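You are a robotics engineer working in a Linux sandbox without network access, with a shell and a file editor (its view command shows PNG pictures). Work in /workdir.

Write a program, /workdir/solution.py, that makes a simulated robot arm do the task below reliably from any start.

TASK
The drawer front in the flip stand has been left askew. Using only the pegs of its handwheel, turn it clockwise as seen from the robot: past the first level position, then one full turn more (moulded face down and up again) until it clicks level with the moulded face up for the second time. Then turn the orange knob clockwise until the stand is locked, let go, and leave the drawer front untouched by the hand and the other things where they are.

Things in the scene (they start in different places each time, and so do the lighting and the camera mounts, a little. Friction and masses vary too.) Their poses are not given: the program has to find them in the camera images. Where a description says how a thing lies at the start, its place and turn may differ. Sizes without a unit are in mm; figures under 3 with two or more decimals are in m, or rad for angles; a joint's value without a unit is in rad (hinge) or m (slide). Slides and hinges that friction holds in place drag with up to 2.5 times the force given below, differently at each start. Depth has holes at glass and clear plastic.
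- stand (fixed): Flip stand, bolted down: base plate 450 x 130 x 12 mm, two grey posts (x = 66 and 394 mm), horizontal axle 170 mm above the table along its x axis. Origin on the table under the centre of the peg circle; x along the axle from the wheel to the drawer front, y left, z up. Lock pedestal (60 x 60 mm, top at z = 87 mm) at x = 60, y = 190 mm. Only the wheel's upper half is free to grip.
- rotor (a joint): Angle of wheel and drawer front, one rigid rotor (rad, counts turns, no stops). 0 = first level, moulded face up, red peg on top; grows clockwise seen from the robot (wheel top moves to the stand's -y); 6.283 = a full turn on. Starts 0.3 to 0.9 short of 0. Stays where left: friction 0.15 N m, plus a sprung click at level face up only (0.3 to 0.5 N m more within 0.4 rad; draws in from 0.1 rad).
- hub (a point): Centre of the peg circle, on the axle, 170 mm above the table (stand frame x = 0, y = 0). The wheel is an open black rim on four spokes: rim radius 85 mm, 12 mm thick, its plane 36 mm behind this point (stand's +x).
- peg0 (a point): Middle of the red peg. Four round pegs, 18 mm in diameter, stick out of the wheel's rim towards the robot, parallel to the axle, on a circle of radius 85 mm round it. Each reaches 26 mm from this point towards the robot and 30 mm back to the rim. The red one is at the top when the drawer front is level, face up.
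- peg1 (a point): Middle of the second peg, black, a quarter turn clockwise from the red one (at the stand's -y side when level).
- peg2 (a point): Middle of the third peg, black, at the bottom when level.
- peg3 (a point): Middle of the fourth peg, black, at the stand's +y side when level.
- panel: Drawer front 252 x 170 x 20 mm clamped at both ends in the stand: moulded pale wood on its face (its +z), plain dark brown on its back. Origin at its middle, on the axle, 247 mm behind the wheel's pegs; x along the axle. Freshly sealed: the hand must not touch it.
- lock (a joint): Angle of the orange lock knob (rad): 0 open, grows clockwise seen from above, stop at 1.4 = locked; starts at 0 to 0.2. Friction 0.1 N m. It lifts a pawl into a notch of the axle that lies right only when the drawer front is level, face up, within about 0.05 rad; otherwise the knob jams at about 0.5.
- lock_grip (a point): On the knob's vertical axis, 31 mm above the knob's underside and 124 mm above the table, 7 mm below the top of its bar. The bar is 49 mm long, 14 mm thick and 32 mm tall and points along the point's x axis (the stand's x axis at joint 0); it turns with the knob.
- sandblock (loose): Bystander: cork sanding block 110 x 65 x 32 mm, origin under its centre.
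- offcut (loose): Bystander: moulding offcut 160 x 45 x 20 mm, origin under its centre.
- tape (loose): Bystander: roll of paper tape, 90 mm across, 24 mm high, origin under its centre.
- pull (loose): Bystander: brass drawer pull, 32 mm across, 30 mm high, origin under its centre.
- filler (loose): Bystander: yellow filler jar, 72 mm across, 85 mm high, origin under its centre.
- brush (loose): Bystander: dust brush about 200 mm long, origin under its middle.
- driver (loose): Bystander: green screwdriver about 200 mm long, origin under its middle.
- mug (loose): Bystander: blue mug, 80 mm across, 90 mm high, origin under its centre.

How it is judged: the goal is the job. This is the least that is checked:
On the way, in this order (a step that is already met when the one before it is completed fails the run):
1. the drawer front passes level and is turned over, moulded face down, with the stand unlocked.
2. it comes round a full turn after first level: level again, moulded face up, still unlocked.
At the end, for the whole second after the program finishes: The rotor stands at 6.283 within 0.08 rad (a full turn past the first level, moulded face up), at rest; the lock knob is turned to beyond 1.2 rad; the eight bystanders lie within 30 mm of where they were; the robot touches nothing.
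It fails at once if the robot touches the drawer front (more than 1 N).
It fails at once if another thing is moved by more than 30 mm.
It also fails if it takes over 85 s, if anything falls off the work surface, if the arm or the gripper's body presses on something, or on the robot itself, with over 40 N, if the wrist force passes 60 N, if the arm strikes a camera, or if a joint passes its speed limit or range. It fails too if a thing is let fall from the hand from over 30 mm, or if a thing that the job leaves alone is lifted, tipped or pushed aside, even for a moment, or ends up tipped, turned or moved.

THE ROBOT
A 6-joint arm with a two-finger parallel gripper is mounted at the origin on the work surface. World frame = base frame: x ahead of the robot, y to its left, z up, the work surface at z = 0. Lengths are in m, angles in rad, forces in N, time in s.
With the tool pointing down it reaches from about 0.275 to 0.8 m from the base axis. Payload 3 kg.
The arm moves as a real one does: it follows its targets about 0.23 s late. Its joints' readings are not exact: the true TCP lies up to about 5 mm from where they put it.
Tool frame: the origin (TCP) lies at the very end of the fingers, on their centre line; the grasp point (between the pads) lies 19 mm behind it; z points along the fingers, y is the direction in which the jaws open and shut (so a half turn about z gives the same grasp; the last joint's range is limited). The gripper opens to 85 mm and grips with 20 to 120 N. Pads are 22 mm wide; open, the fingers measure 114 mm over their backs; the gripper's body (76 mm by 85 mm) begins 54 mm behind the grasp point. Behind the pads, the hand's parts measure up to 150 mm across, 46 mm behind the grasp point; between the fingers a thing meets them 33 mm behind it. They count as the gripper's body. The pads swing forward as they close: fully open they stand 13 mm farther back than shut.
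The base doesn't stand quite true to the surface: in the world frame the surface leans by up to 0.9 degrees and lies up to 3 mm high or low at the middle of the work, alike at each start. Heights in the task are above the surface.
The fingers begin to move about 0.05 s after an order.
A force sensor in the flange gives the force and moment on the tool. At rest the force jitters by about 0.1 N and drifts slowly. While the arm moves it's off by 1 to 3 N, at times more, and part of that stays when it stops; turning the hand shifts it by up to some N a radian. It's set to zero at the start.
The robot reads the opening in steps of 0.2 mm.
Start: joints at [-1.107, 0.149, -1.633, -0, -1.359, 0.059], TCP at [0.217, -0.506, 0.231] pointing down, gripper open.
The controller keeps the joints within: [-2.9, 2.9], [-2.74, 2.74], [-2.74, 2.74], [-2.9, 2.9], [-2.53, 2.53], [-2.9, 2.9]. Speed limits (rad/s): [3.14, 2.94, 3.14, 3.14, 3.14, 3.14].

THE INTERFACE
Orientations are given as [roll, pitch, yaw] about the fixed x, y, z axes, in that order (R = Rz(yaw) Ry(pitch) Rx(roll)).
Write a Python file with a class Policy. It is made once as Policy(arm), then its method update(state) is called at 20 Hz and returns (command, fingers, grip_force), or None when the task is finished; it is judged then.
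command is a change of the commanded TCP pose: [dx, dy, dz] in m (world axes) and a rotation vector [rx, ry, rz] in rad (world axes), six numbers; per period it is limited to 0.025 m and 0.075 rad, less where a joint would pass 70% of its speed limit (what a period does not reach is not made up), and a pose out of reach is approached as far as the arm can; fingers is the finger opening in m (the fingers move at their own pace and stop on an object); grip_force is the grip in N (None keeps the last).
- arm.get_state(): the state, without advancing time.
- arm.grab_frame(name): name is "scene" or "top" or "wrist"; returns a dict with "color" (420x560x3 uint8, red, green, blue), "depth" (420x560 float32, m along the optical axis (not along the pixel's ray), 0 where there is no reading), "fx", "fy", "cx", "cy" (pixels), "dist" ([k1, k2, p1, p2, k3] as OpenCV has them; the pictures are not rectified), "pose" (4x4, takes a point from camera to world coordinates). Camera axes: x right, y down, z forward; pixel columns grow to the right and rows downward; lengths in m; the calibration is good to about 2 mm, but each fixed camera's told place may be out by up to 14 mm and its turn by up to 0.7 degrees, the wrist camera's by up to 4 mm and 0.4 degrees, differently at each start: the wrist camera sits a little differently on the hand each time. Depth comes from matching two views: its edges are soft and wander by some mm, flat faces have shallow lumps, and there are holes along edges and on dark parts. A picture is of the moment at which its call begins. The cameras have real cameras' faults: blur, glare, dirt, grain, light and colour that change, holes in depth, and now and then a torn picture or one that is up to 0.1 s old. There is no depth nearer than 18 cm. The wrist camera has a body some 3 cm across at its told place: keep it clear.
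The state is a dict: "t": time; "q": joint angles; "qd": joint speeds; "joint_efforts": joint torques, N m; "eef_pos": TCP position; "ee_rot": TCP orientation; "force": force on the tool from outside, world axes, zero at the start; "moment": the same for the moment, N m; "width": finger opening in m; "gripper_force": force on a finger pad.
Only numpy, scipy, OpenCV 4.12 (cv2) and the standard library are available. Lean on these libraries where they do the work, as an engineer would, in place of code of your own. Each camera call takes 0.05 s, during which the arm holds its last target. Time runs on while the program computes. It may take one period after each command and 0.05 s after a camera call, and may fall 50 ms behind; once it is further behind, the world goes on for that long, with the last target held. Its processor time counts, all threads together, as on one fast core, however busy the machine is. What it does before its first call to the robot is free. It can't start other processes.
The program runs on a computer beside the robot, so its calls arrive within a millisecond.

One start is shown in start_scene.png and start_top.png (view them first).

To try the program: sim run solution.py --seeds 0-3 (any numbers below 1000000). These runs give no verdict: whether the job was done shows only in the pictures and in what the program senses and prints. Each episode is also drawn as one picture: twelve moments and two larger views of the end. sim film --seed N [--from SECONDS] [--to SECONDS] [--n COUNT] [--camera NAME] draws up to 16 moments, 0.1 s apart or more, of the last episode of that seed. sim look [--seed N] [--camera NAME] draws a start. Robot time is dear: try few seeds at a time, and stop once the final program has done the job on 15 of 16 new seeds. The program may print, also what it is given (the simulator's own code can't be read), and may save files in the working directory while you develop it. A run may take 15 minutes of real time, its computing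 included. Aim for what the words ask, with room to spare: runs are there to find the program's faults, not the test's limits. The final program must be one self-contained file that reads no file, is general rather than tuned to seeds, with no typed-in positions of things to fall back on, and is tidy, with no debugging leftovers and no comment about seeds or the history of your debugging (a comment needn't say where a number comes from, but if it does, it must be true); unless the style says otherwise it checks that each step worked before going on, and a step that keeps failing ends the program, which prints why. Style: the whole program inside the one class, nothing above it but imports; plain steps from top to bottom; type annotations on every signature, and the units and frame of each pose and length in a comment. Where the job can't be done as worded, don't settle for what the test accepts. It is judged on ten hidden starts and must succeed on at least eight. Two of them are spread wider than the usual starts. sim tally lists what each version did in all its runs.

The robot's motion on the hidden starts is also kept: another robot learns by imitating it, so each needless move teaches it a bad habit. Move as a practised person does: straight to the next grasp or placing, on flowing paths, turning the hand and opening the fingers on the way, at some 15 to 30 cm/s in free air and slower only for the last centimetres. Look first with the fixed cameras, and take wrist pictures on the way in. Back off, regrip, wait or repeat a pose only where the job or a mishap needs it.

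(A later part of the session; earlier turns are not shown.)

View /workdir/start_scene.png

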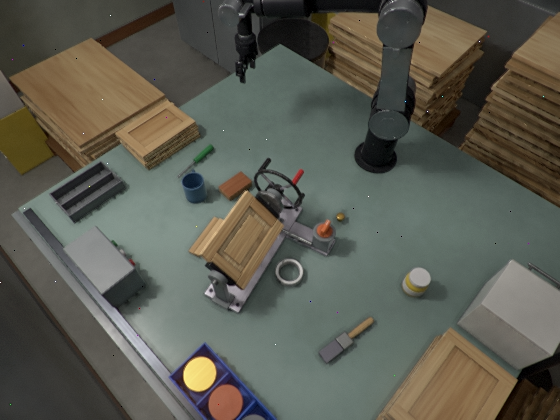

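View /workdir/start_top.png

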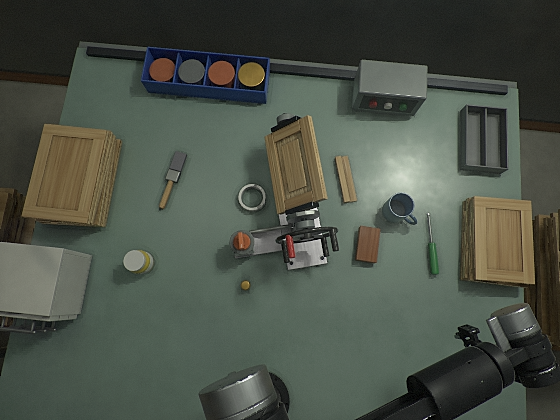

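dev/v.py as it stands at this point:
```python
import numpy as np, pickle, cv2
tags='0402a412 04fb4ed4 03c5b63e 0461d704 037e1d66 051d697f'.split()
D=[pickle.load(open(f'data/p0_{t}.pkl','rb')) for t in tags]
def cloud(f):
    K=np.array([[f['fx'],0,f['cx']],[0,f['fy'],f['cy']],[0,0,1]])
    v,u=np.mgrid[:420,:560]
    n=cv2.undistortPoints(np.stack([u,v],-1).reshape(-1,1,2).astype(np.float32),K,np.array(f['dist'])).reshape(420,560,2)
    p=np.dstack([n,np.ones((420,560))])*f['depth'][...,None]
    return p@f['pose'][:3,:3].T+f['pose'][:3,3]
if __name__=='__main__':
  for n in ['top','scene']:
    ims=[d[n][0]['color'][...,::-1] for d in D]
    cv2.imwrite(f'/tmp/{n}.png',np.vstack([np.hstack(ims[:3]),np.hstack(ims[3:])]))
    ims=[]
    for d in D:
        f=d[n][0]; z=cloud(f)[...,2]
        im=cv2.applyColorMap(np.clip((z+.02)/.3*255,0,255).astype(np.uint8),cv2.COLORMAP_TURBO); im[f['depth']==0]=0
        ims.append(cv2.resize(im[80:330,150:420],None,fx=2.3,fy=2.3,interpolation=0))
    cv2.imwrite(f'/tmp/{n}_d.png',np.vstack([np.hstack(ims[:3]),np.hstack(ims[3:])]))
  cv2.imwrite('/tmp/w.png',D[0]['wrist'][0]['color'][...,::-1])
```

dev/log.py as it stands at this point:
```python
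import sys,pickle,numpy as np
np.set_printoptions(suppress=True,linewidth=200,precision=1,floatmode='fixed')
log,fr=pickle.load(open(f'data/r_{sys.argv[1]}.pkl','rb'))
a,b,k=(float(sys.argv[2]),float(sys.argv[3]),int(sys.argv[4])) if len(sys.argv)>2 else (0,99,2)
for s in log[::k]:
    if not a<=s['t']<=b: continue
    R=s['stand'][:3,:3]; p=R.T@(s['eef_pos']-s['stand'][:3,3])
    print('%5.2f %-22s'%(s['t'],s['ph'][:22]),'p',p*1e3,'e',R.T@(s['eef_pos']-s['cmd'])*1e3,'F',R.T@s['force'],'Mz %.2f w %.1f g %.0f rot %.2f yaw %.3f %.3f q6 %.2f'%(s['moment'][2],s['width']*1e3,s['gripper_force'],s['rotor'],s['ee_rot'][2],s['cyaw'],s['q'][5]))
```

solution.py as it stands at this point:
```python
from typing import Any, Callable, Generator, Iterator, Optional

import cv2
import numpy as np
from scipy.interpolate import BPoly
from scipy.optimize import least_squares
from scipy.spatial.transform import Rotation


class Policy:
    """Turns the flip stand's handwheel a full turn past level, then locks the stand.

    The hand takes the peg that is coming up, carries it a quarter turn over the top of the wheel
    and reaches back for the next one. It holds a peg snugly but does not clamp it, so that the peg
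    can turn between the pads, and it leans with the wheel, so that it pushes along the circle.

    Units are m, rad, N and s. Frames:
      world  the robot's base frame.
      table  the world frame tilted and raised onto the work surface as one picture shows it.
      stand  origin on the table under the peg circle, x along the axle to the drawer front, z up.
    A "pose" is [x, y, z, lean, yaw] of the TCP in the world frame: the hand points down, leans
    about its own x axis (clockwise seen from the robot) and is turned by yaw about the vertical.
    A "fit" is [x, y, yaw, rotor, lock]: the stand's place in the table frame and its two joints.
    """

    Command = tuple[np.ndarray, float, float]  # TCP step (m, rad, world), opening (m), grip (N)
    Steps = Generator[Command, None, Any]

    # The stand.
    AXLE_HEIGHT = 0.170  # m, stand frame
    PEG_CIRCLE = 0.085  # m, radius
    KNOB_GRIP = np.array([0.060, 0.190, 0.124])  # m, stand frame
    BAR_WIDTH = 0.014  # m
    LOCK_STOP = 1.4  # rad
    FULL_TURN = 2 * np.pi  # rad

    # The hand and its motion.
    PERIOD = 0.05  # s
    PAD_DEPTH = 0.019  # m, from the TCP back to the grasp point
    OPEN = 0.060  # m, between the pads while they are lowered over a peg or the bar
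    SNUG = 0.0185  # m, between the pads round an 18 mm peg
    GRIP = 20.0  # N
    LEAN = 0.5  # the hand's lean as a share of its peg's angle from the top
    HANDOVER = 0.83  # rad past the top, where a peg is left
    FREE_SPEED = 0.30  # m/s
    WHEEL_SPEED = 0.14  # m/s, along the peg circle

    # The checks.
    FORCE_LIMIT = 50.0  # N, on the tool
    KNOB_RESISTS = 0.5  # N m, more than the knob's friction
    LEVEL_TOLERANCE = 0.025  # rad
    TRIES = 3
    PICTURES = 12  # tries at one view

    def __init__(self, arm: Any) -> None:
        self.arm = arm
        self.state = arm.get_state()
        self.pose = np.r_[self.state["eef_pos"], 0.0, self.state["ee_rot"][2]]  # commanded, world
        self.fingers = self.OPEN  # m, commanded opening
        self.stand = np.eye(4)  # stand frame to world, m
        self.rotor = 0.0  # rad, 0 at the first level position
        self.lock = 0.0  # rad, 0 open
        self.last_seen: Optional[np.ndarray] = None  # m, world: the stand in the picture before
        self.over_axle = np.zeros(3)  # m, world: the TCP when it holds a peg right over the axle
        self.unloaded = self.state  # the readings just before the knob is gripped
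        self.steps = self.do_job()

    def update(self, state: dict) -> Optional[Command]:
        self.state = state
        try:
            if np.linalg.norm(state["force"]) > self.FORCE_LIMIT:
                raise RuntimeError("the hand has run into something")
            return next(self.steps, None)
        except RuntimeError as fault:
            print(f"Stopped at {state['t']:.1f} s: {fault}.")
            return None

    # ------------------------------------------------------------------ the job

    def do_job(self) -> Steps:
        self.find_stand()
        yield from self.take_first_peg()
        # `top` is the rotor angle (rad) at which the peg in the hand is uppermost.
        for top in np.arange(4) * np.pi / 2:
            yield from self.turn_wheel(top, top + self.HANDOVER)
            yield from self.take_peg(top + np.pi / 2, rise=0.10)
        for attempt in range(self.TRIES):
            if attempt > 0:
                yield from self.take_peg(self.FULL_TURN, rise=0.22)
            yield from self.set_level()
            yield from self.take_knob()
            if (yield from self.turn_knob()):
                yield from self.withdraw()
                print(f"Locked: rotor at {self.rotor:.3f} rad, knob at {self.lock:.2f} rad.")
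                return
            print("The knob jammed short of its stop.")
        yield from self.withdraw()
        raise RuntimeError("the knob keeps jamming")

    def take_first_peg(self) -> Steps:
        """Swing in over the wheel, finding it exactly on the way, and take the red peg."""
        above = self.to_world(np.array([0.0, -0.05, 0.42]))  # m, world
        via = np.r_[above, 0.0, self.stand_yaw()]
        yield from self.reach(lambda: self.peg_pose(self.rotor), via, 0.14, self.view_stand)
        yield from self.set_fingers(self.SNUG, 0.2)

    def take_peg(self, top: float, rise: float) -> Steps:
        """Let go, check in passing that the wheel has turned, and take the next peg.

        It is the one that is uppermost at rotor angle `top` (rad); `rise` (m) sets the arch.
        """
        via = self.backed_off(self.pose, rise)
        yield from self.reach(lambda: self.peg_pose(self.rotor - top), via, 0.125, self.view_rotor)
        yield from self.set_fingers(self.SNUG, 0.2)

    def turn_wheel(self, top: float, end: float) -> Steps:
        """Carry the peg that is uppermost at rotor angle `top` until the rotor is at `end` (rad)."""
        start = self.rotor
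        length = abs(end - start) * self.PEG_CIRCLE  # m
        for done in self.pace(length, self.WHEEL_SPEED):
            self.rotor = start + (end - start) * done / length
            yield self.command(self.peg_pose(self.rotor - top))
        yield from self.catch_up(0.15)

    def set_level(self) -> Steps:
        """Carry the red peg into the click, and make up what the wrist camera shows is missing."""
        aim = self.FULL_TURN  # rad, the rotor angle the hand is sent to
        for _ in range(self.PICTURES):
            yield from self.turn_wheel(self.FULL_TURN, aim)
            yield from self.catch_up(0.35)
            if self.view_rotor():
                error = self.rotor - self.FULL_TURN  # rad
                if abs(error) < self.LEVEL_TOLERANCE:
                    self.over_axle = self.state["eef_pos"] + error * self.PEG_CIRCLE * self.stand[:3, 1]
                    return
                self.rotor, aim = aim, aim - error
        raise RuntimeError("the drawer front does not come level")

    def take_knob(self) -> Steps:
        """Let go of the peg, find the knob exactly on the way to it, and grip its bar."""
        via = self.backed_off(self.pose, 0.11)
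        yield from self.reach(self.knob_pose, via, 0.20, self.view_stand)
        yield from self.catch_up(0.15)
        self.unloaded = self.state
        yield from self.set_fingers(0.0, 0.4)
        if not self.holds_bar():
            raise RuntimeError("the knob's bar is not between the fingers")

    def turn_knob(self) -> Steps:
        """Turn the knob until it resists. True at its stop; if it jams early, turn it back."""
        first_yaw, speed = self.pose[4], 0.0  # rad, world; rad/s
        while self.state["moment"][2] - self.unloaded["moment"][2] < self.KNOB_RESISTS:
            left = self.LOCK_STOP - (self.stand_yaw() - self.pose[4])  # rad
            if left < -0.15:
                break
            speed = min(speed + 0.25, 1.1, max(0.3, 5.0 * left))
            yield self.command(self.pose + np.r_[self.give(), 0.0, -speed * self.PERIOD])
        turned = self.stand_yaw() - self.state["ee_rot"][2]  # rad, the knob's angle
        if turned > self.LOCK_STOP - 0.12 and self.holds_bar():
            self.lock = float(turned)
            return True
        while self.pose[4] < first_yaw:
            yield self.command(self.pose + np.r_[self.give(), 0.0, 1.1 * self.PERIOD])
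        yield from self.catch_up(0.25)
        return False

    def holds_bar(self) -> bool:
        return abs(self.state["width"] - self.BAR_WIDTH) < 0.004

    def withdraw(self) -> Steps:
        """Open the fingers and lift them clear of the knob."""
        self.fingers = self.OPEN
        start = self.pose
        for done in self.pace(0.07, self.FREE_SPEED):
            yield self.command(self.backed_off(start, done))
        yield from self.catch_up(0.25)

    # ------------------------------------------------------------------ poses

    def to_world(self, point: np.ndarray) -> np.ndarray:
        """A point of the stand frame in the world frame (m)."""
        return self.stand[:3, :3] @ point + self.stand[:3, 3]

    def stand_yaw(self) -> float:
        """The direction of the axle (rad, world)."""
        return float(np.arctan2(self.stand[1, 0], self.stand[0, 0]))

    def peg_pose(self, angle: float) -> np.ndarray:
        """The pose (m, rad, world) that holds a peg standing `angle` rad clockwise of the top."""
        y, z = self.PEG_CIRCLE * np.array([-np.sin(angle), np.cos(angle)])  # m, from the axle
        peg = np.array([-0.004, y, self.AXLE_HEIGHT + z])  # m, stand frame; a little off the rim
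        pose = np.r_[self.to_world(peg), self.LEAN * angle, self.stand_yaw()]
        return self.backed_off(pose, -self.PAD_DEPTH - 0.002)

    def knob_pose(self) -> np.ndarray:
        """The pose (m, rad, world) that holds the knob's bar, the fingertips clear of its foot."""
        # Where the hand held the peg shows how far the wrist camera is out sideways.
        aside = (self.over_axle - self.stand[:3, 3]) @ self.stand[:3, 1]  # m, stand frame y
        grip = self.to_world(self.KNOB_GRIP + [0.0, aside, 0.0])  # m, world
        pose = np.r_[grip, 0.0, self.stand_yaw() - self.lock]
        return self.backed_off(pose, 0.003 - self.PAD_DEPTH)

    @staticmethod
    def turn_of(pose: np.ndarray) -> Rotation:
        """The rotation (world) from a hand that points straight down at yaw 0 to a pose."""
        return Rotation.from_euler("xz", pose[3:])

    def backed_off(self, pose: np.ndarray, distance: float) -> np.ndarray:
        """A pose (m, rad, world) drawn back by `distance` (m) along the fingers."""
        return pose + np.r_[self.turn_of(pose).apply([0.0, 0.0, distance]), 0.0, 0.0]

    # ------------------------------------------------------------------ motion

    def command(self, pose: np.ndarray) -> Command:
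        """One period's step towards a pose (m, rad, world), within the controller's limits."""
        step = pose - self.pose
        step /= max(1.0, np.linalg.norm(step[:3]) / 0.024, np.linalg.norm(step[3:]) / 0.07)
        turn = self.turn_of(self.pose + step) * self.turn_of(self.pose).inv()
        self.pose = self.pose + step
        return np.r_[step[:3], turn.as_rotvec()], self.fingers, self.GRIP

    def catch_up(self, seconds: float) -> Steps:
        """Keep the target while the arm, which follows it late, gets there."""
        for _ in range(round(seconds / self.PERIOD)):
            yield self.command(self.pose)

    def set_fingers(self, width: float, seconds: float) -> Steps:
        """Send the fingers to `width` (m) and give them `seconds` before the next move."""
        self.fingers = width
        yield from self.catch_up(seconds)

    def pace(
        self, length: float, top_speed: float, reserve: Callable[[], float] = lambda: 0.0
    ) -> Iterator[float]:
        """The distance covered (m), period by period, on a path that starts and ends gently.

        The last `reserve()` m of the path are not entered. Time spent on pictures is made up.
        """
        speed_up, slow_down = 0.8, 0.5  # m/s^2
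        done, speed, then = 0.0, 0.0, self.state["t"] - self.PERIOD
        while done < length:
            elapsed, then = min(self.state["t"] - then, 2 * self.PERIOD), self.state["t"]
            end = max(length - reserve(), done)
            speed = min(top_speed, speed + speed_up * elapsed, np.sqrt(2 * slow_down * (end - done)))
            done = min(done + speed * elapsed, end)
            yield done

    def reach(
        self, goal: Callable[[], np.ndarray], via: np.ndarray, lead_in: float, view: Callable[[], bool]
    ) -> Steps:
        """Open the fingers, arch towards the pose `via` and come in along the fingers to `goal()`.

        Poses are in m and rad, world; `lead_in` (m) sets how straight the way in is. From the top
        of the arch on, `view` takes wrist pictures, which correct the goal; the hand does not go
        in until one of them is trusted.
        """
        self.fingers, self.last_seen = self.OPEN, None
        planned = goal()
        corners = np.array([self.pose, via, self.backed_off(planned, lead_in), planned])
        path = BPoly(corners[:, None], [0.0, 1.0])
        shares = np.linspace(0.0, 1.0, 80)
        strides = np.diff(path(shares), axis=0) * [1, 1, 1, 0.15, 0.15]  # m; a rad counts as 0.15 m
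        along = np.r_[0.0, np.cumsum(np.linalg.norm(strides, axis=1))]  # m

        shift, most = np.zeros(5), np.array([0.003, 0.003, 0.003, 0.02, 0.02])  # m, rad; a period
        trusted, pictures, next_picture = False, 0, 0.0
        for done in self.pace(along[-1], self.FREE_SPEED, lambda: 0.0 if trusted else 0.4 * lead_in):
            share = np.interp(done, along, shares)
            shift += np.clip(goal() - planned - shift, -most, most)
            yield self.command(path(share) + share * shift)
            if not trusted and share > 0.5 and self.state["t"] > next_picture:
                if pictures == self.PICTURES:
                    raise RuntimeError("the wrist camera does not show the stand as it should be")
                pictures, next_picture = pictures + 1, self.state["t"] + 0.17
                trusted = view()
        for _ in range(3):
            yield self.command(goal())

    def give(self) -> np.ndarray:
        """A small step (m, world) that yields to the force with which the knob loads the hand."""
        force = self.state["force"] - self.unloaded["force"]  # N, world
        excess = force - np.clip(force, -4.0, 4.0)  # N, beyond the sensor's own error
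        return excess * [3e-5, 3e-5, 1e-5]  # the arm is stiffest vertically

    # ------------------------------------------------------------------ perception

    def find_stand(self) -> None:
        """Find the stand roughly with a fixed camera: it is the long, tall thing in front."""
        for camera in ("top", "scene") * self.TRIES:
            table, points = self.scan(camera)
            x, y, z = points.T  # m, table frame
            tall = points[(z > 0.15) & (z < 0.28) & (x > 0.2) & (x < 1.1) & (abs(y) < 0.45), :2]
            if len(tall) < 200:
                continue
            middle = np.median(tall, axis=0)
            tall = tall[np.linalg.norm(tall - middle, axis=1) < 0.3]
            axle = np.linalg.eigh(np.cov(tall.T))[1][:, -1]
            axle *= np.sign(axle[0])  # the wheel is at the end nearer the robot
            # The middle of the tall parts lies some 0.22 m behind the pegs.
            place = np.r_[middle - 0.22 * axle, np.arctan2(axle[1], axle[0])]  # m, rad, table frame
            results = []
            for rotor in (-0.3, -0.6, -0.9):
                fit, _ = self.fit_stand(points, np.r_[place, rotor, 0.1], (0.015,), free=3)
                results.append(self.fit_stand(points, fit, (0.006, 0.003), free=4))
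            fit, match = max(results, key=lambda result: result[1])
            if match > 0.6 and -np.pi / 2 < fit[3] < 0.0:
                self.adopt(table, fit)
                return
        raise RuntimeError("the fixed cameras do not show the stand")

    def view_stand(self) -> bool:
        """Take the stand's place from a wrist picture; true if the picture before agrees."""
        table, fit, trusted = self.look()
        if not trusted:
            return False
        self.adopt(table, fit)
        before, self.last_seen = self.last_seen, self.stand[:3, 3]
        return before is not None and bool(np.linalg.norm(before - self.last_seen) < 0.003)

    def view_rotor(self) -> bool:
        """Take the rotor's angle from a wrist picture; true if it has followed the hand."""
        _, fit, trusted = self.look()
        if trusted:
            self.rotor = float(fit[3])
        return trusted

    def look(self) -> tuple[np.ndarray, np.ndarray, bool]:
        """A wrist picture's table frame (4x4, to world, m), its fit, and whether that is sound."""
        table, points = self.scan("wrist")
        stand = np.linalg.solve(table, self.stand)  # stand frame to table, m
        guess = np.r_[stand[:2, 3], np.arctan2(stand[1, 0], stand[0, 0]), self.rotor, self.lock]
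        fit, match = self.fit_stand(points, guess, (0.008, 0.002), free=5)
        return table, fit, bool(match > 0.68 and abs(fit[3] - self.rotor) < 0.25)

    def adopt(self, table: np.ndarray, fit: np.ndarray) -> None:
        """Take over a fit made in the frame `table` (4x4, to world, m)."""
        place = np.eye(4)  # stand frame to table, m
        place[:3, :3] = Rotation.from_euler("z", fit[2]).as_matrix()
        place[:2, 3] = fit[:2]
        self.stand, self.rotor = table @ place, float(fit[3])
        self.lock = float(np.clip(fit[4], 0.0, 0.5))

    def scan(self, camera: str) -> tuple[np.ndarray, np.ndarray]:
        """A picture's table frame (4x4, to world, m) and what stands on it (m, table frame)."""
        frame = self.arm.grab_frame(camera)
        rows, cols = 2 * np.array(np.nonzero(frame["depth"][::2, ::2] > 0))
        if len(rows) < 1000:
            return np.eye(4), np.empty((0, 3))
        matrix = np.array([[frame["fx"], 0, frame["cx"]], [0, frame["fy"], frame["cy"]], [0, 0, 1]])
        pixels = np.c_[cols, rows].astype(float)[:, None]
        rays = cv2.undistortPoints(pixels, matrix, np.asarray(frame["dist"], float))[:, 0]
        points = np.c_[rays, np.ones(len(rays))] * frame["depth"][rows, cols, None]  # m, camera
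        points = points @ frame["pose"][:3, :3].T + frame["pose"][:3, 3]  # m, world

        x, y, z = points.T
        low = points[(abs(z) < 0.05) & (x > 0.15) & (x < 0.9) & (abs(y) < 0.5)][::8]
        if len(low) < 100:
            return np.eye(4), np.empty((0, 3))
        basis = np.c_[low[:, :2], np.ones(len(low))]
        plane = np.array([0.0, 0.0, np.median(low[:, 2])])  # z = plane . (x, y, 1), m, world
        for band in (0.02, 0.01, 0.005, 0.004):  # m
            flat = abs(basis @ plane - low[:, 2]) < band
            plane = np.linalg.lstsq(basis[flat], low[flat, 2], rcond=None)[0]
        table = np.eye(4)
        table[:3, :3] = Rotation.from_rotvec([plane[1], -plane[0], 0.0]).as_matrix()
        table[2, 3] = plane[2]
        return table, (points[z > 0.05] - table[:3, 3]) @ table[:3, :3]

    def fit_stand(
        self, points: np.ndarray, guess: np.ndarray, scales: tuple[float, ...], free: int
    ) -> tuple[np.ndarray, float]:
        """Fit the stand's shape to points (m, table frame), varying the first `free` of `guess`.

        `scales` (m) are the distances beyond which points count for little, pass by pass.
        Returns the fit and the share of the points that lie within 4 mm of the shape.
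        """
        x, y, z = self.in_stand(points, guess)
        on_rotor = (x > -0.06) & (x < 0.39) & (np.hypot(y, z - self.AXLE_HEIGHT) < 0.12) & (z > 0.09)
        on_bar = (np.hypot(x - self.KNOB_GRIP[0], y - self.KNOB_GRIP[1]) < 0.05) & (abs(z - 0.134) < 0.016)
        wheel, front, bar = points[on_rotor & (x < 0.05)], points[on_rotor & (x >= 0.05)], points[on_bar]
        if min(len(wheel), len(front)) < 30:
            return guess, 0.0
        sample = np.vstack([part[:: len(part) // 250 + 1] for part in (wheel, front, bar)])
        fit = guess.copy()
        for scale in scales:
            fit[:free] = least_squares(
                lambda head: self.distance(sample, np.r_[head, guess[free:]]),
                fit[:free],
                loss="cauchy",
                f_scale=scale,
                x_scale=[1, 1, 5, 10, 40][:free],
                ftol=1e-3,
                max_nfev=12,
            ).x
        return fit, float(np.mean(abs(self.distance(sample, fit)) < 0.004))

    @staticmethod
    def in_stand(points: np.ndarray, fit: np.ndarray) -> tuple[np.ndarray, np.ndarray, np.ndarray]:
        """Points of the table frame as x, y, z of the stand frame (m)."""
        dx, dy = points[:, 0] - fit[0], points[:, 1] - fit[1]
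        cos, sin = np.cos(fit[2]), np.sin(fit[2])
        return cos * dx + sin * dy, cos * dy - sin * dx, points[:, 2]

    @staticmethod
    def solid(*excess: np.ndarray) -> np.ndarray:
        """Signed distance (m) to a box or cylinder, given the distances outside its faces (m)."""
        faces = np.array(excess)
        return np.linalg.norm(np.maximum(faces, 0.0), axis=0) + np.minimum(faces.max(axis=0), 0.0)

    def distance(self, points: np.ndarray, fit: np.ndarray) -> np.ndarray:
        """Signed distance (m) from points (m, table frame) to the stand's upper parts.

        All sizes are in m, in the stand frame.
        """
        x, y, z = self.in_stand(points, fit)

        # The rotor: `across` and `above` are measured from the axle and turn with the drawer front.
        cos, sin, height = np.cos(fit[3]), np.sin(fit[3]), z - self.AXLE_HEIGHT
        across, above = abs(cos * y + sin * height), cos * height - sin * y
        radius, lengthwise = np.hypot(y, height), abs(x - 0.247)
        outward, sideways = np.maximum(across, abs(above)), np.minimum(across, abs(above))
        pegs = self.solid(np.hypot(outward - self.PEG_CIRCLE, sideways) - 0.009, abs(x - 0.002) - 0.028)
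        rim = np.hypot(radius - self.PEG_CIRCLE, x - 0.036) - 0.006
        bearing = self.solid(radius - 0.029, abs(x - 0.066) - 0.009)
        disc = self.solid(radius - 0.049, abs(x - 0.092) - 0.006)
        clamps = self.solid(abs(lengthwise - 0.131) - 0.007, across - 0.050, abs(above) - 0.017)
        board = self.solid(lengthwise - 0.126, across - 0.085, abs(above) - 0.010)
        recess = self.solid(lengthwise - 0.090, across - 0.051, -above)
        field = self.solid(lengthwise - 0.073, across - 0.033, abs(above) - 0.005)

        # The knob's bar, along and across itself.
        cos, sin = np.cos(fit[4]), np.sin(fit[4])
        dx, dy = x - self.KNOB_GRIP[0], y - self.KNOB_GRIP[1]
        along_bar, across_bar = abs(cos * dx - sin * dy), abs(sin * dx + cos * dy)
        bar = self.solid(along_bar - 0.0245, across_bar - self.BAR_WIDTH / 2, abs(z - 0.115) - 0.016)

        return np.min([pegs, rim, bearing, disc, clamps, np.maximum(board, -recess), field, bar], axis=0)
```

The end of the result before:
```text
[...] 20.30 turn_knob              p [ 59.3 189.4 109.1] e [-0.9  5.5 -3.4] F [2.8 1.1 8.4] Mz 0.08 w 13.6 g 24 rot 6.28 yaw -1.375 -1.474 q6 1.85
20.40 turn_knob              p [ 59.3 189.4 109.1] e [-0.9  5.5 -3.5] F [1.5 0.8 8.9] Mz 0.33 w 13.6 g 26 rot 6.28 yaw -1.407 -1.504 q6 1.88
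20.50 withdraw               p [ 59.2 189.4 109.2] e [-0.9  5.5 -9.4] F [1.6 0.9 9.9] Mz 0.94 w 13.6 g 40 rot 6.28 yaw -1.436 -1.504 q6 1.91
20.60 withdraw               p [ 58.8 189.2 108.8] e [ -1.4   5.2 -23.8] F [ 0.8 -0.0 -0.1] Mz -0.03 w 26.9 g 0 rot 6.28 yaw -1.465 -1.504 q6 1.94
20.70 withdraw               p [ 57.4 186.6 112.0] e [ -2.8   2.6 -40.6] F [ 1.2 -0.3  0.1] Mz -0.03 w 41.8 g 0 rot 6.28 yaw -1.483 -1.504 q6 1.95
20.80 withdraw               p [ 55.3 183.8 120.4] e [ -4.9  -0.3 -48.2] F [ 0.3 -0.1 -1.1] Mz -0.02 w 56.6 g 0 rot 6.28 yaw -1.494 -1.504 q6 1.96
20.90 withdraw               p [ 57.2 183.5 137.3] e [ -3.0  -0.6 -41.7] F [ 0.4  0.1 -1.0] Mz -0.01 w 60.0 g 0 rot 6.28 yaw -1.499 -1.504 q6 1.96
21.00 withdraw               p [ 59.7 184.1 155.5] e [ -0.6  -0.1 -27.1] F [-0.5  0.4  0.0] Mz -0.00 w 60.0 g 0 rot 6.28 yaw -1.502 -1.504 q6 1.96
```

```bash
cd /workdir; python3 - <<'E'
s=open('solution.py').read(); t=open('dev/tail.py').read()
a=s.replace("[3e-5, 3e-5, 1e-5]","[7e-5, 7e-5, 2e-5]").replace("speed + 0.25, 1.1,","speed + 0.25, 0.9,")
open('dev/va.py','w').write(a+t)
b=a.replace("self.set_fingers(0.0, 0.4)","self.set_fingers(0.0148, 0.35)")
open('dev/vb.py','w').write(b+t)
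E
for v in va vb; do sim run dev/$v.py --seeds 106 | grep -v 'fit t'; python3 dev/log.py 0.3091 18.5 21 3; done
```

```text
seed 106: ran (22.8 s)
  peaks (forces smoothed over 0.04 s; joint_speed as a share of its limit): {'wrist_N': 31.28, 'joint_speed': 0.41}
  printed:
    Locked: rotor at 6.283 rad, knob at 1.42 rad.
    tag 0.3091
seed 106 drawn, picture: /workdir/pics/film_34_106.png
1 run
18.50 take_knob/set_fingers/ p [ 60.3 190.7 109.1] e [ 0.3 -0.2  1.1] F [-1.8 -1.5  0.4] Mz 0.03 w 16.7 g 0 rot 6.28 yaw -0.051 -0.051 q6 0.52
18.65 turn_knob              p [ 60.3 190.6 109.1] e [0.3 0.3 0.8] F [-4.1 -8.8  9.5] Mz 0.03 w 13.6 g 23 rot 6.28 yaw -0.052 -0.126 q6 0.52
18.80 turn_knob              p [ 60.3 190.6 109.1] e [0.3 1.0 0.5] F [-4.6 -8.8  9.9] Mz 0.16 w 13.6 g 24 rot 6.28 yaw -0.080 -0.261 q6 0.55
18.95 turn_knob              p [ 60.3 190.5 109.1] e [0.3 1.9 0.1] F [ -5.2 -10.9  10.8] Mz 0.18 w 13.6 g 24 rot 6.28 yaw -0.166 -0.396 q6 0.64
19.10 turn_knob              p [ 60.2 190.4 109.1] e [ 0.2  3.3 -0.6] F [ -2.8 -12.8  17.5] Mz 0.18 w 13.6 g 25 rot 6.28 yaw -0.283 -0.531 q6 0.76
19.25 turn_knob              p [ 60.1 190.3 109.0] e [ 0.2  5.0 -1.5] F [ -3.1 -14.7  21.3] Mz 0.19 w 13.6 g 26 rot 6.28 yaw -0.412 -0.666 q6 0.88
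19.40 turn_knob              p [ 60.1 190.3 109.0] e [ 0.1  7.1 -2.7] F [ -3.5 -16.4  26.1] Mz 0.18 w 13.6 g 26 rot 6.28 yaw -0.543 -0.801 q6 1.02
19.55 turn_knob              p [ 59.9 189.8 109.1] e [-0.0  7.0 -3.7] F [ 1.5 -0.7 13.6] Mz 0.15 w 13.6 g 25 rot 6.28 yaw -0.676 -0.936 q6 1.15
19.70 turn_knob              p [ 59.7 189.5 109.2] e [-1.2  6.1 -3.6] F [7.4 7.2 2.8] Mz 0.12 w 13.6 g 23 rot 6.28 yaw -0.809 -1.071 q6 1.28
19.85 turn_knob              p [ 59.6 189.4 109.2] e [-2.5  5.4 -3.7] F [6.0 6.0 3.7] Mz 0.11 w 13.6 g 23 rot 6.28 yaw -0.944 -1.206 q6 1.41
20.00 turn_knob              p [ 59.6 189.4 109.2] e [-3.0  4.8 -3.7] F [2.4 4.5 5.0] Mz 0.10 w 13.6 g 23 rot 6.28 yaw -1.079 -1.313 q6 1.55
20.15 turn_knob              p [ 59.5 189.4 109.2] e [-3.1  4.6 -3.8] F [-0.1  2.9  6.6] Mz 0.11 w 13.6 g 24 rot 6.28 yaw -1.204 -1.363 q6 1.67
20.30 turn_knob              p [ 59.4 189.3 109.2] e [-3.2  4.5 -4.0] F [0.8 3.3 6.6] Mz 0.09 w 13.6 g 24 rot 6.28 yaw -1.292 -1.408 q6 1.76
20.45 turn_knob              p [ 59.3 189.3 109.2] e [-3.3  4.3 -4.1] F [0.9 3.6 6.8] Mz 0.09 w 13.6 g 24 rot 6.28 yaw -1.353 -1.453 q6 1.82
20.60 turn_knob              p [ 59.3 189.3 109.2] e [-3.3  4.0 -4.3] F [-0.4  3.4  7.4] Mz 0.18 w 13.6 g 25 rot 6.28 yaw -1.403 -1.498 q6 1.87
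20.75 withdraw               p [ 59.0 189.1 109.1] e [ -3.6   3.7 -16.4] F [1.1 0.0 0.3] Mz -0.03 w 19.5 g 0 rot 6.28 yaw -1.449 -1.498 q6 1.92
20.90 withdraw               p [ 58.1 187.2 111.7] e [ -4.5   1.7 -41.8] F [ 0.5  0.3 -1.0] Mz -0.02 w 41.8 g 0 rot 6.28 yaw -1.478 -1.498 q6 1.95
seed 106: ran (22.95 s)
  peaks (forces smoothed over 0.04 s; joint_speed as a share of its limit): {'wrist_N': 16.03, 'joint_speed': 0.41}
  printed:
    Locked: rotor at 6.283 rad, knob at 1.49 rad.
    tag 0.3091
seed 106 drawn, picture: /workdir/pics/film_35_106.png
1 run
18.50 turn_knob              p [ 60.3 190.7 109.1] e [ 0.3 -0.2  1.1] F [-1.8 -1.5  0.4] Mz 0.03 w 16.7 g 0 rot 6.28 yaw -0.051 -0.063 q6 0.52
18.65 turn_knob              p [ 60.2 190.7 108.9] e [ 0.2 -0.3  0.9] F [-1.5 -4.2  2.1] Mz 0.07 w 14.8 g 1 rot 6.28 yaw -0.055 -0.171 q6 0.53
18.80 turn_knob              p [ 60.3 190.6 108.9] e [ 0.3 -0.2  0.9] F [ 0.1 -6.7  3.5] Mz 0.17 w 14.8 g 4 rot 6.28 yaw -0.104 -0.306 q6 0.58
18.95 turn_knob              p [ 60.3 190.5 108.9] e [0.3 0.3 0.9] F [-0.0 -8.8  4.4] Mz 0.18 w 14.8 g 4 rot 6.28 yaw -0.205 -0.441 q6 0.68
19.10 turn_knob              p [ 60.3 190.5 108.9] e [0.3 1.4 0.9] F [  0.2 -11.4   5.3] Mz 0.18 w 14.8 g 5 rot 6.28 yaw -0.328 -0.576 q6 0.80
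19.25 turn_knob              p [ 59.9 190.3 108.6] e [-0.1  2.1  0.4] F [ 1.0 -9.0  6.5] Mz 0.17 w 14.8 g 4 rot 6.28 yaw -0.459 -0.711 q6 0.93
19.40 turn_knob              p [ 59.7 190.3 108.4] e [-0.4  2.4  0.0] F [ 2.1 -6.3  8.3] Mz 0.15 w 14.8 g 5 rot 6.28 yaw -0.592 -0.846 q6 1.06
19.55 turn_knob              p [ 59.5 190.2 108.2] e [-0.7  2.4 -0.4] F [ 1.6 -6.1  8.2] Mz 0.16 w 14.8 g 5 rot 6.28 yaw -0.725 -0.981 q6 1.20
19.70 turn_knob              p [ 59.5 190.2 108.2] e [-0.7  2.6 -0.7] F [ 1.0 -6.7 10.8] Mz 0.14 w 14.8 g 5 rot 6.28 yaw -0.860 -1.116 q6 1.33
19.85 turn_knob              p [ 59.5 190.1 108.2] e [-0.8  2.9 -1.0] F [-0.1 -6.9  9.6] Mz 0.13 w 14.8 g 5 rot 6.28 yaw -0.994 -1.251 q6 1.47
20.00 turn_knob              p [ 59.4 190.1 108.2] e [-0.8  3.3 -1.3] F [-1.8 -7.6  9.2] Mz 0.12 w 14.8 g 5 rot 6.28 yaw -1.128 -1.333 q6 1.60
20.15 turn_knob              p [ 59.3 190.1 108.0] e [-1.0  3.5 -1.8] F [ 0.9 -4.6  9.4] Mz 0.12 w 14.8 g 5 rot 6.28 yaw -1.242 -1.378 q6 1.71
20.30 turn_knob              p [ 59.3 190.1 108.0] e [-1.0  3.5 -2.1] F [ 0.8 -4.6  9.6] Mz 0.10 w 14.8 g 5 rot 6.28 yaw -1.317 -1.423 q6 1.79
20.45 turn_knob              p [ 59.2 190.1 108.0] e [-1.0  3.5 -2.5] F [-0.2 -5.1 10.4] Mz 0.10 w 14.8 g 5 rot 6.28 yaw -1.373 -1.468 q6 1.85
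20.60 turn_knob              p [ 59.2 190.1 108.0] e [-1.0  3.5 -2.8] F [-0.7 -5.1 10.4] Mz 0.09 w 14.8 g 5 rot 6.28 yaw -1.421 -1.513 q6 1.89
20.75 turn_knob              p [ 59.2 190.1 108.0] e [-1.0  3.5 -3.3] F [-1.4 -5.5 13.1] Mz 0.53 w 14.8 g 18 rot 6.28 yaw -1.465 -1.558 q6 1.94
20.90 withdraw               p [ 59.2 190.2 107.9] e [ -1.0   3.5 -15.4] F [1.2 0.1 0.7] Mz -0.02 w 20.8 g 0 rot 6.28 yaw -1.512 -1.558 q6 1.98
```

```bash
cd /workdir; python3 - <<'E'
s=open('solution.py').read()
a=s.index("    def take_knob("); b=s.index("    def withdraw(")
s=s[:a]+'''    def take_knob(self) -> Steps:
        """Let go of the peg, find the knob exactly on the way to it, and take its bar."""
        via = self.backed_off(self.pose, 0.11)
        yield from self.reach(self.knob_pose, via, 0.20, self.view_stand)
        yield from self.catch_up(0.1)
        self.unloaded = self.state
        yield from self.set_fingers(self.ROUND_BAR, 0.35)

    def turn_knob(self) -> Steps:
        """Turn the knob until it resists. True if that is at its stop; if not, turn it back."""
        first_yaw, speed = self.pose[4], 0.0  # rad, world; rad/s
        while not self.knob_resists():
            left = self.LOCK_STOP + self.BAR_PLAY - (self.stand_yaw() - self.pose[4])  # rad
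            if left < -0.25:
                break
            speed = min(speed + 0.25, self.KNOB_SPEED, max(0.3, 5.0 * left))
            yield self.command(self.pose + np.r_[self.give(), 0.0, -speed * self.PERIOD])
        turned = self.stand_yaw() - self.state["ee_rot"][2] - self.BAR_PLAY  # rad, the knob's angle
        if self.knob_resists() and turned > self.LOCK_STOP - 0.12:
            self.lock = float(turned)
            return True
        while self.pose[4] < first_yaw:
            yield self.command(self.pose + np.r_[self.give(), 0.0, self.KNOB_SPEED * self.PERIOD])
        yield from self.catch_up(0.25)
        return False

    def knob_resists(self) -> bool:
        """Whether the knob holds the hand back by more than its friction does."""
        return bool(self.state["moment"][2] - self.unloaded["moment"][2] > self.STOP_MOMENT)

'''+s[b:]
for a,b in [("    SNUG = 0.0185  # m, between the pads round an 18 mm peg\n","    ROUND_PEG = 0.0185  # m, between the pads round an 18 mm peg\n    ROUND_BAR = 0.0148  # m, between the pads round the 14 mm bar\n    BAR_PLAY = 0.08  # rad by which the hand leads the bar when it presses it against a stop\n"),
("self.SNUG","self.ROUND_PEG"),("[3e-5, 3e-5, 1e-5]","[6e-5, 6e-5, 1e-5]"),
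("    WHEEL_SPEED = 0.14  # m/s, along the peg circle\n","    WHEEL_SPEED = 0.14  # m/s, along the peg circle\n    KNOB_SPEED = 1.0  # rad/s\n"),
("KNOB_RESISTS = 0.5","STOP_MOMENT = 0.5"),
("The knob jammed short of its stop.","The knob did not reach its stop."),("the knob keeps jamming","the knob keeps failing to reach its stop"),
("just before the knob is gripped","just before the knob is taken"),
("    GRIP = 20.0  # N\n","    GRIP = 20.0  # N, the most that the fingers push back with\n"),
("""so that it pushes along the circle.
""","""so that it pushes along the circle.
    The knob's bar is held the same way, as in a spanner, so that a small offset loads nothing.
""".replace("loads nothing","does not bind"))]:
    assert a in s,a; s=s.replace(a,b)
open('solution.py','w').write(s)
j=open('dev/jam.py').read(); j=j[j.index('_B2=Policy'):].replace("self.view_rotor()","self.view_rotor(); self.over_axle=self.to_world(np.array([0,0,.23]))")
open('dev/jam.py','w').write(s+open('dev/tail.py').read()+j)
E
awk 'length>110' solution.py; sim run dev/jam.py --seeds 7 | grep -v 'fit t';  sim run solution.py --seeds 200-204 | grep -v drawn
```

```text
seed 7: ran (29.3 s)
  peaks (forces smoothed over 0.04 s; joint_speed as a share of its limit): {'wrist_N': 27.56, 'joint_speed': 0.38}
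  printed:
    The knob did not reach its stop.
    Locked: rotor at 6.284 rad, knob at 1.40 rad.
    tag 0.2940
seed 7 drawn, picture: /workdir/pics/film_36_7.png
1 run
seed 200: ran (22.65 s)
  peaks (forces smoothed over 0.04 s; joint_speed as a share of its limit): {'wrist_N': 18.93, 'joint_speed': 0.35}
  printed:
    Locked: rotor at 6.272 rad, knob at 1.41 rad.
seed 201: ran (22.2 s)
  peaks (forces smoothed over 0.04 s; joint_speed as a share of its limit): {'wrist_N': 13.95, 'joint_speed': 0.44}
  printed:
    Locked: rotor at 6.283 rad, knob at 1.40 rad.
seed 202: ran (21.9 s)
  peaks (forces smoothed over 0.04 s; joint_speed as a share of its limit): {'wrist_N': 19.21, 'joint_speed': 0.44}
  printed:
    Locked: rotor at 6.268 rad, knob at 1.40 rad.
seed 203: ran (22.5 s)
  peaks (forces smoothed over 0.04 s; joint_speed as a share of its limit): {'wrist_N': 13.66, 'joint_speed': 0.36}
  printed:
    Locked: rotor at 6.285 rad, knob at 1.40 rad.
seed 204: ran (22.1 s)
  peaks (forces smoothed over 0.04 s; joint_speed as a share of its limit): {'wrist_N': 19.47, 'joint_speed': 0.42}
  printed:
    Locked: rotor at 6.278 rad, knob at 1.40 rad.
5 run
```

```bash
cd /workdir; sim run solution.py --seeds 205-210 | grep -v drawn;  sim run solution.py --seeds 211-215 | grep -v drawn; sim tally | tail -8; python3 - <<'E'
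import cv2,glob,numpy as np
ims=[]
for s in range(200,216):
    f=sorted(glob.glob(f'pics/film_*_{s}.png'))
    if not f: print('none',s); continue
    im=cv2.imread(f[-1])
    ims.append(np.hstack([im[0:225,0:300],im[450:675,900:1200],cv2.resize(im[675:,:600],(300,225))]))
for k in (0,1):
    g=ims[8*k:8*k+8]
    while len(g)<8: g.append(np.zeros_like(ims[0]))
    cv2.imwrite(f'/tmp/end{k}.png',np.hstack([np.vstack(g[:4]),np.vstack(g[4:])]))
E
```

View /tmp/end0.png

View /tmp/end1.png

```text
seed 205: ran (23.1 s, 0.05 s of it while the program computed)
  peaks (forces smoothed over 0.04 s; joint_speed as a share of its limit): {'wrist_N': 25.96, 'joint_speed': 0.38}
  printed:
    Locked: rotor at 6.284 rad, knob at 1.40 rad.
seed 206: ran (22.4 s)
  peaks (forces smoothed over 0.04 s; joint_speed as a share of its limit): {'wrist_N': 14.12, 'joint_speed': 0.39}
  printed:
    Locked: rotor at 6.278 rad, knob at 1.41 rad.
seed 207: ran (22.85 s)
  peaks (forces smoothed over 0.04 s; joint_speed as a share of its limit): {'wrist_N': 28.44, 'joint_speed': 0.42}
  printed:
    Locked: rotor at 6.285 rad, knob at 1.39 rad.
seed 208: ran (22.75 s)
  peaks (forces smoothed over 0.04 s; joint_speed as a share of its limit): {'wrist_N': 17.47, 'joint_speed': 0.41}
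  printed:
    Locked: rotor at 6.292 rad, knob at 1.40 rad.
seed 209: ran (22.05 s)
  peaks (forces smoothed over 0.04 s; joint_speed as a share of its limit): {'wrist_N': 11.77, 'joint_speed': 0.46}
  printed:
    Locked: rotor at 6.282 rad, knob at 1.41 rad.
seed 210: ran (22.25 s)
  peaks (forces smoothed over 0.04 s; joint_speed as a share of its limit): {'wrist_N': 22.37, 'joint_speed': 0.45}
  printed:
    Locked: rotor at 6.286 rad, knob at 1.40 rad.
6 run
seed 211: ran (22.32 s, 0.07 s of it while the program computed)
  peaks (forces smoothed over 0.04 s; joint_speed as a share of its limit): {'wrist_N': 15.18, 'joint_speed': 0.39}
  printed:
    Locked: rotor at 6.284 rad, knob at 1.40 rad.
seed 212: ran (23.2 s)
  peaks (forces smoothed over 0.04 s; joint_speed as a share of its limit): {'wrist_N': 20.61, 'joint_speed': 0.4}
  printed:
    Locked: rotor at 6.286 rad, knob at 1.41 rad.
seed 213: ran (22.4 s)
  peaks (forces smoothed over 0.04 s; joint_speed as a share of its limit): {'wrist_N': 12.8, 'joint_speed': 0.46}
  printed:
    Locked: rotor at 6.284 rad, knob at 1.40 rad.
seed 214: ran (22.1 s)
  peaks (forces smoothed over 0.04 s; joint_speed as a share of its limit): {'wrist_N': 12.91, 'joint_speed': 0.45}
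  printed:
    Locked: rotor at 6.285 rad, knob at 1.40 rad.
seed 215: ran (22.1 s)
  peaks (forces smoothed over 0.04 s; joint_speed as a share of its limit): {'wrist_N': 18.42, 'joint_speed': 0.44}
  printed:
    Locked: rotor at 6.284 rad, knob at 1.40 rad.
5 run
version 8, dev/dbg.py: 1 runs, on seeds 6; peak wrist force 18 N, highest fall 0 mm, largest shift of a thing to be left alone 0 mm
version 9, dev/dbg.py: 2 runs, on seeds 8-9; peak wrist force 34 N, highest fall 0 mm, largest shift of a thing to be left alone 0 mm
version 10, dev/dbg.py: 2 runs, on seeds 9,106; peak wrist force 37 N, highest fall 0 mm, largest shift of a thing to be left alone 0 mm
version 11, solution.py: 10 runs, on seeds 100-109; peak wrist force 37 N, highest fall 0 mm, largest shift of a thing to be left alone 0 mm
version 12, dev/va.py: 1 runs, on seeds 106; peak wrist force 31 N, highest fall 0 mm, largest shift of a thing to be left alone 0 mm
version 13, dev/vb.py: 1 runs, on seeds 106; peak wrist force 16 N, highest fall 0 mm, largest shift of a thing to be left alone 0 mm
version 14, dev/jam.py: 1 runs, on seeds 7; peak wrist force 28 N, highest fall 0 mm, largest shift of a thing to be left alone 0 mm
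version 15, solution.py as it stands: 16 runs, on seeds 200-215; peak wrist force 28 N, highest fall 0 mm, largest shift of a thing to be left alone 0 mm
```

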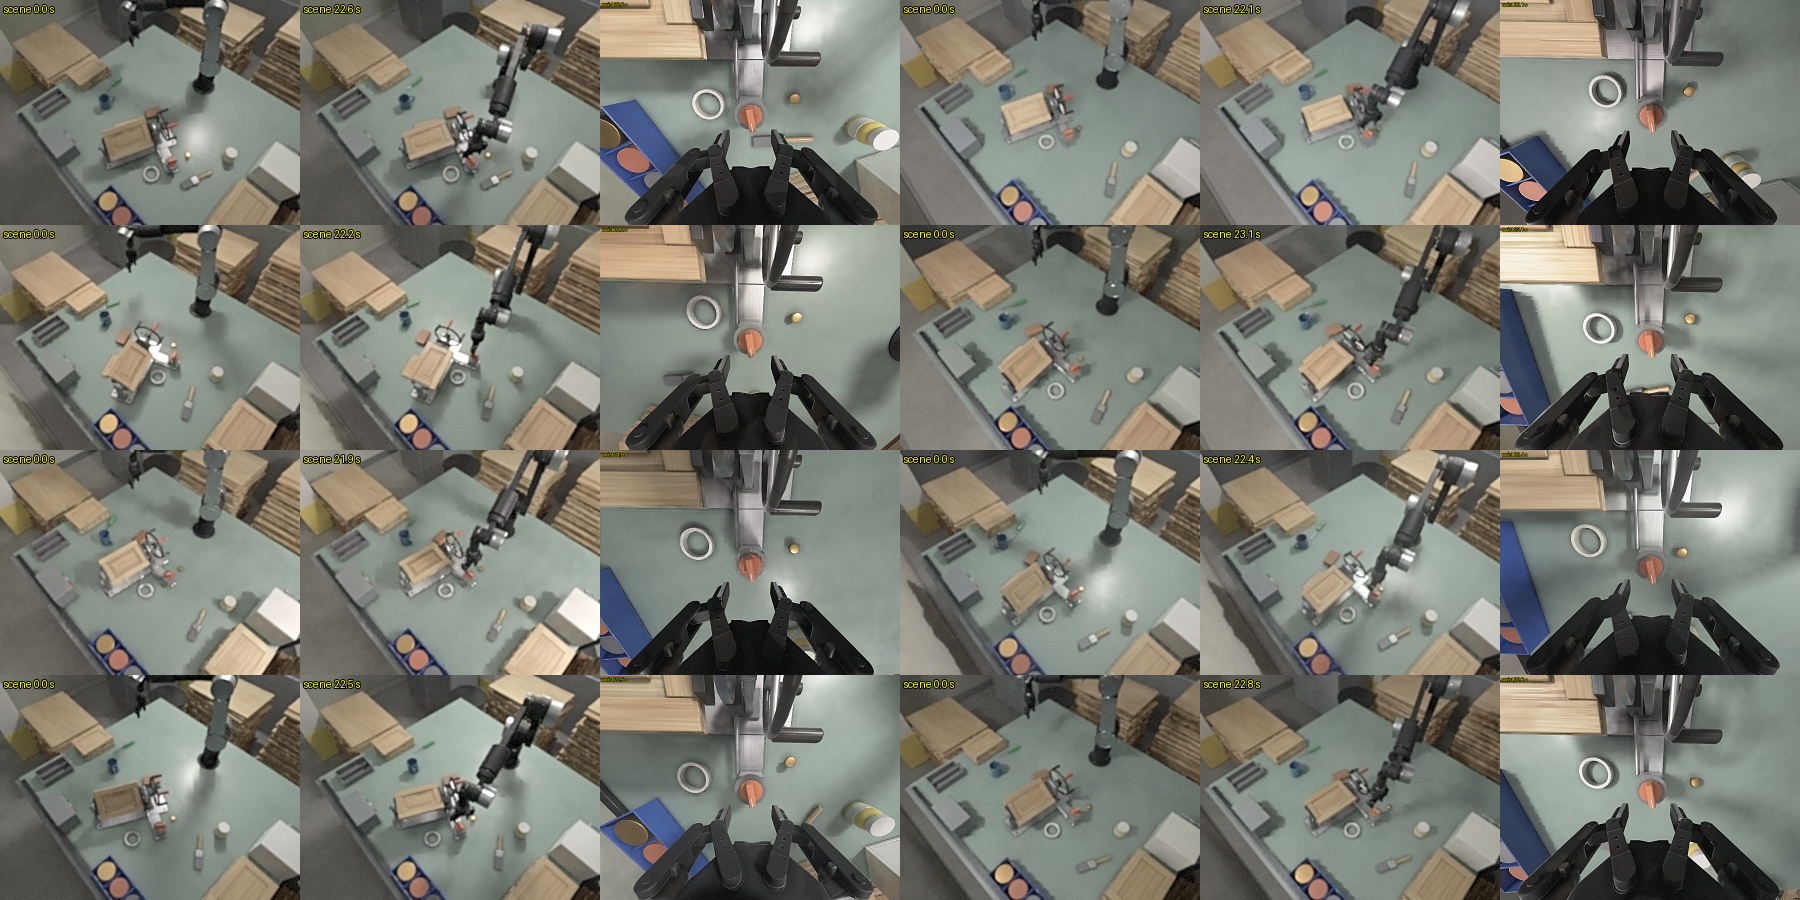

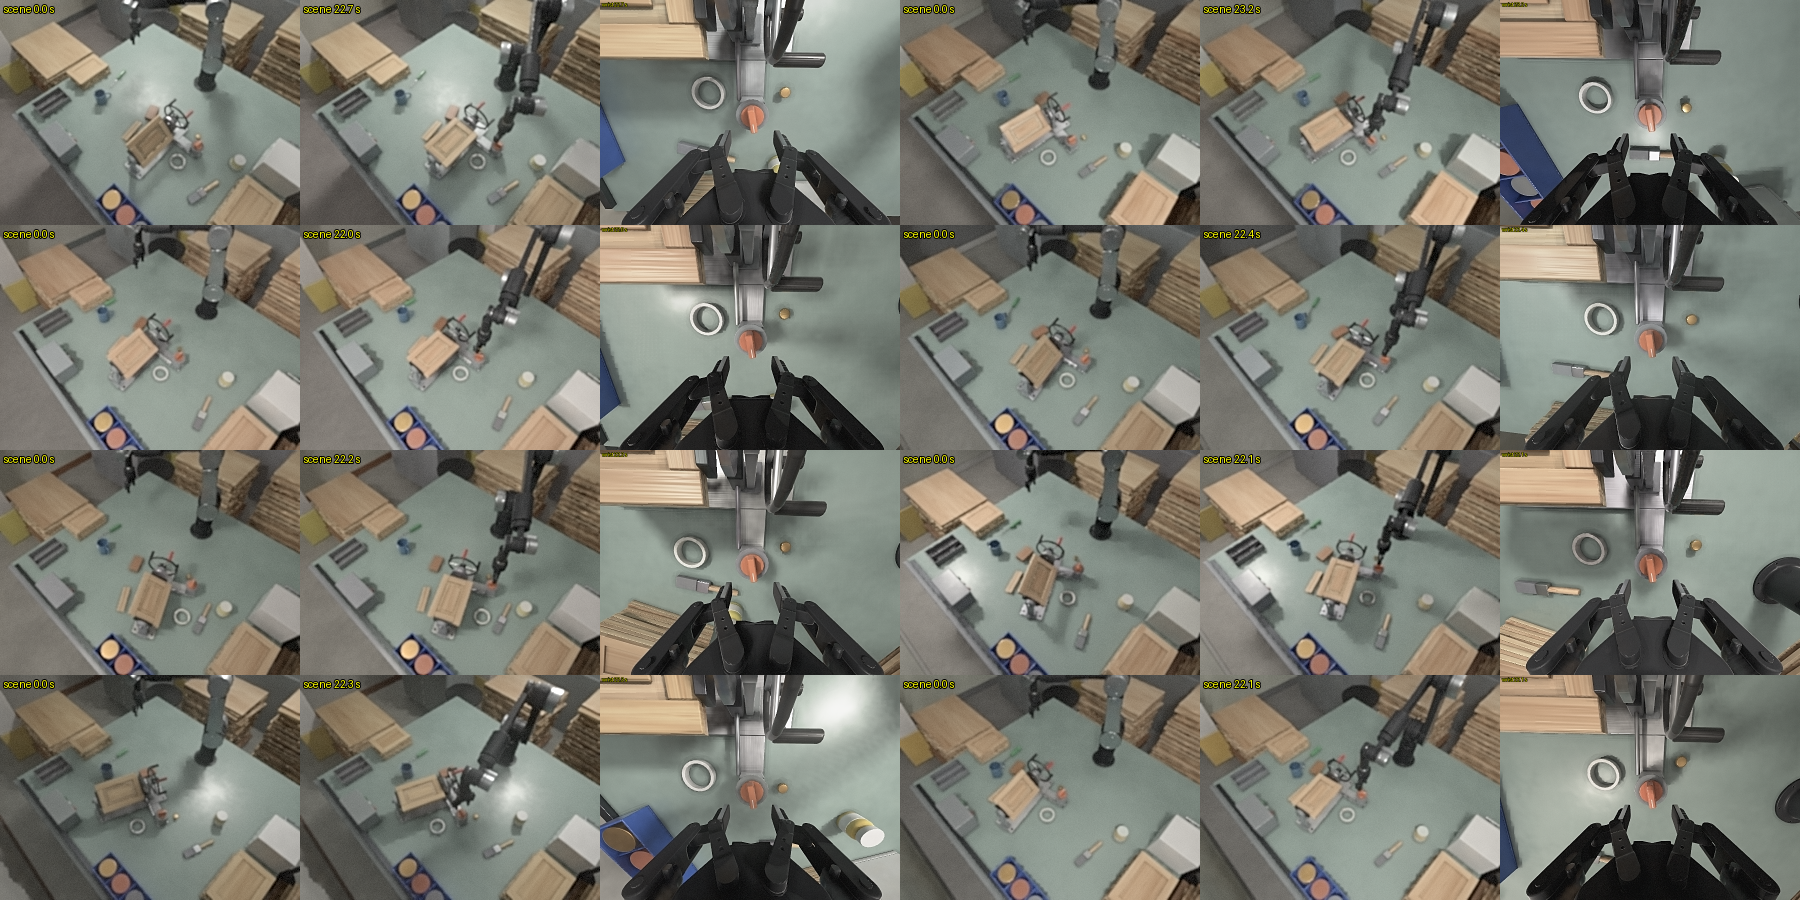

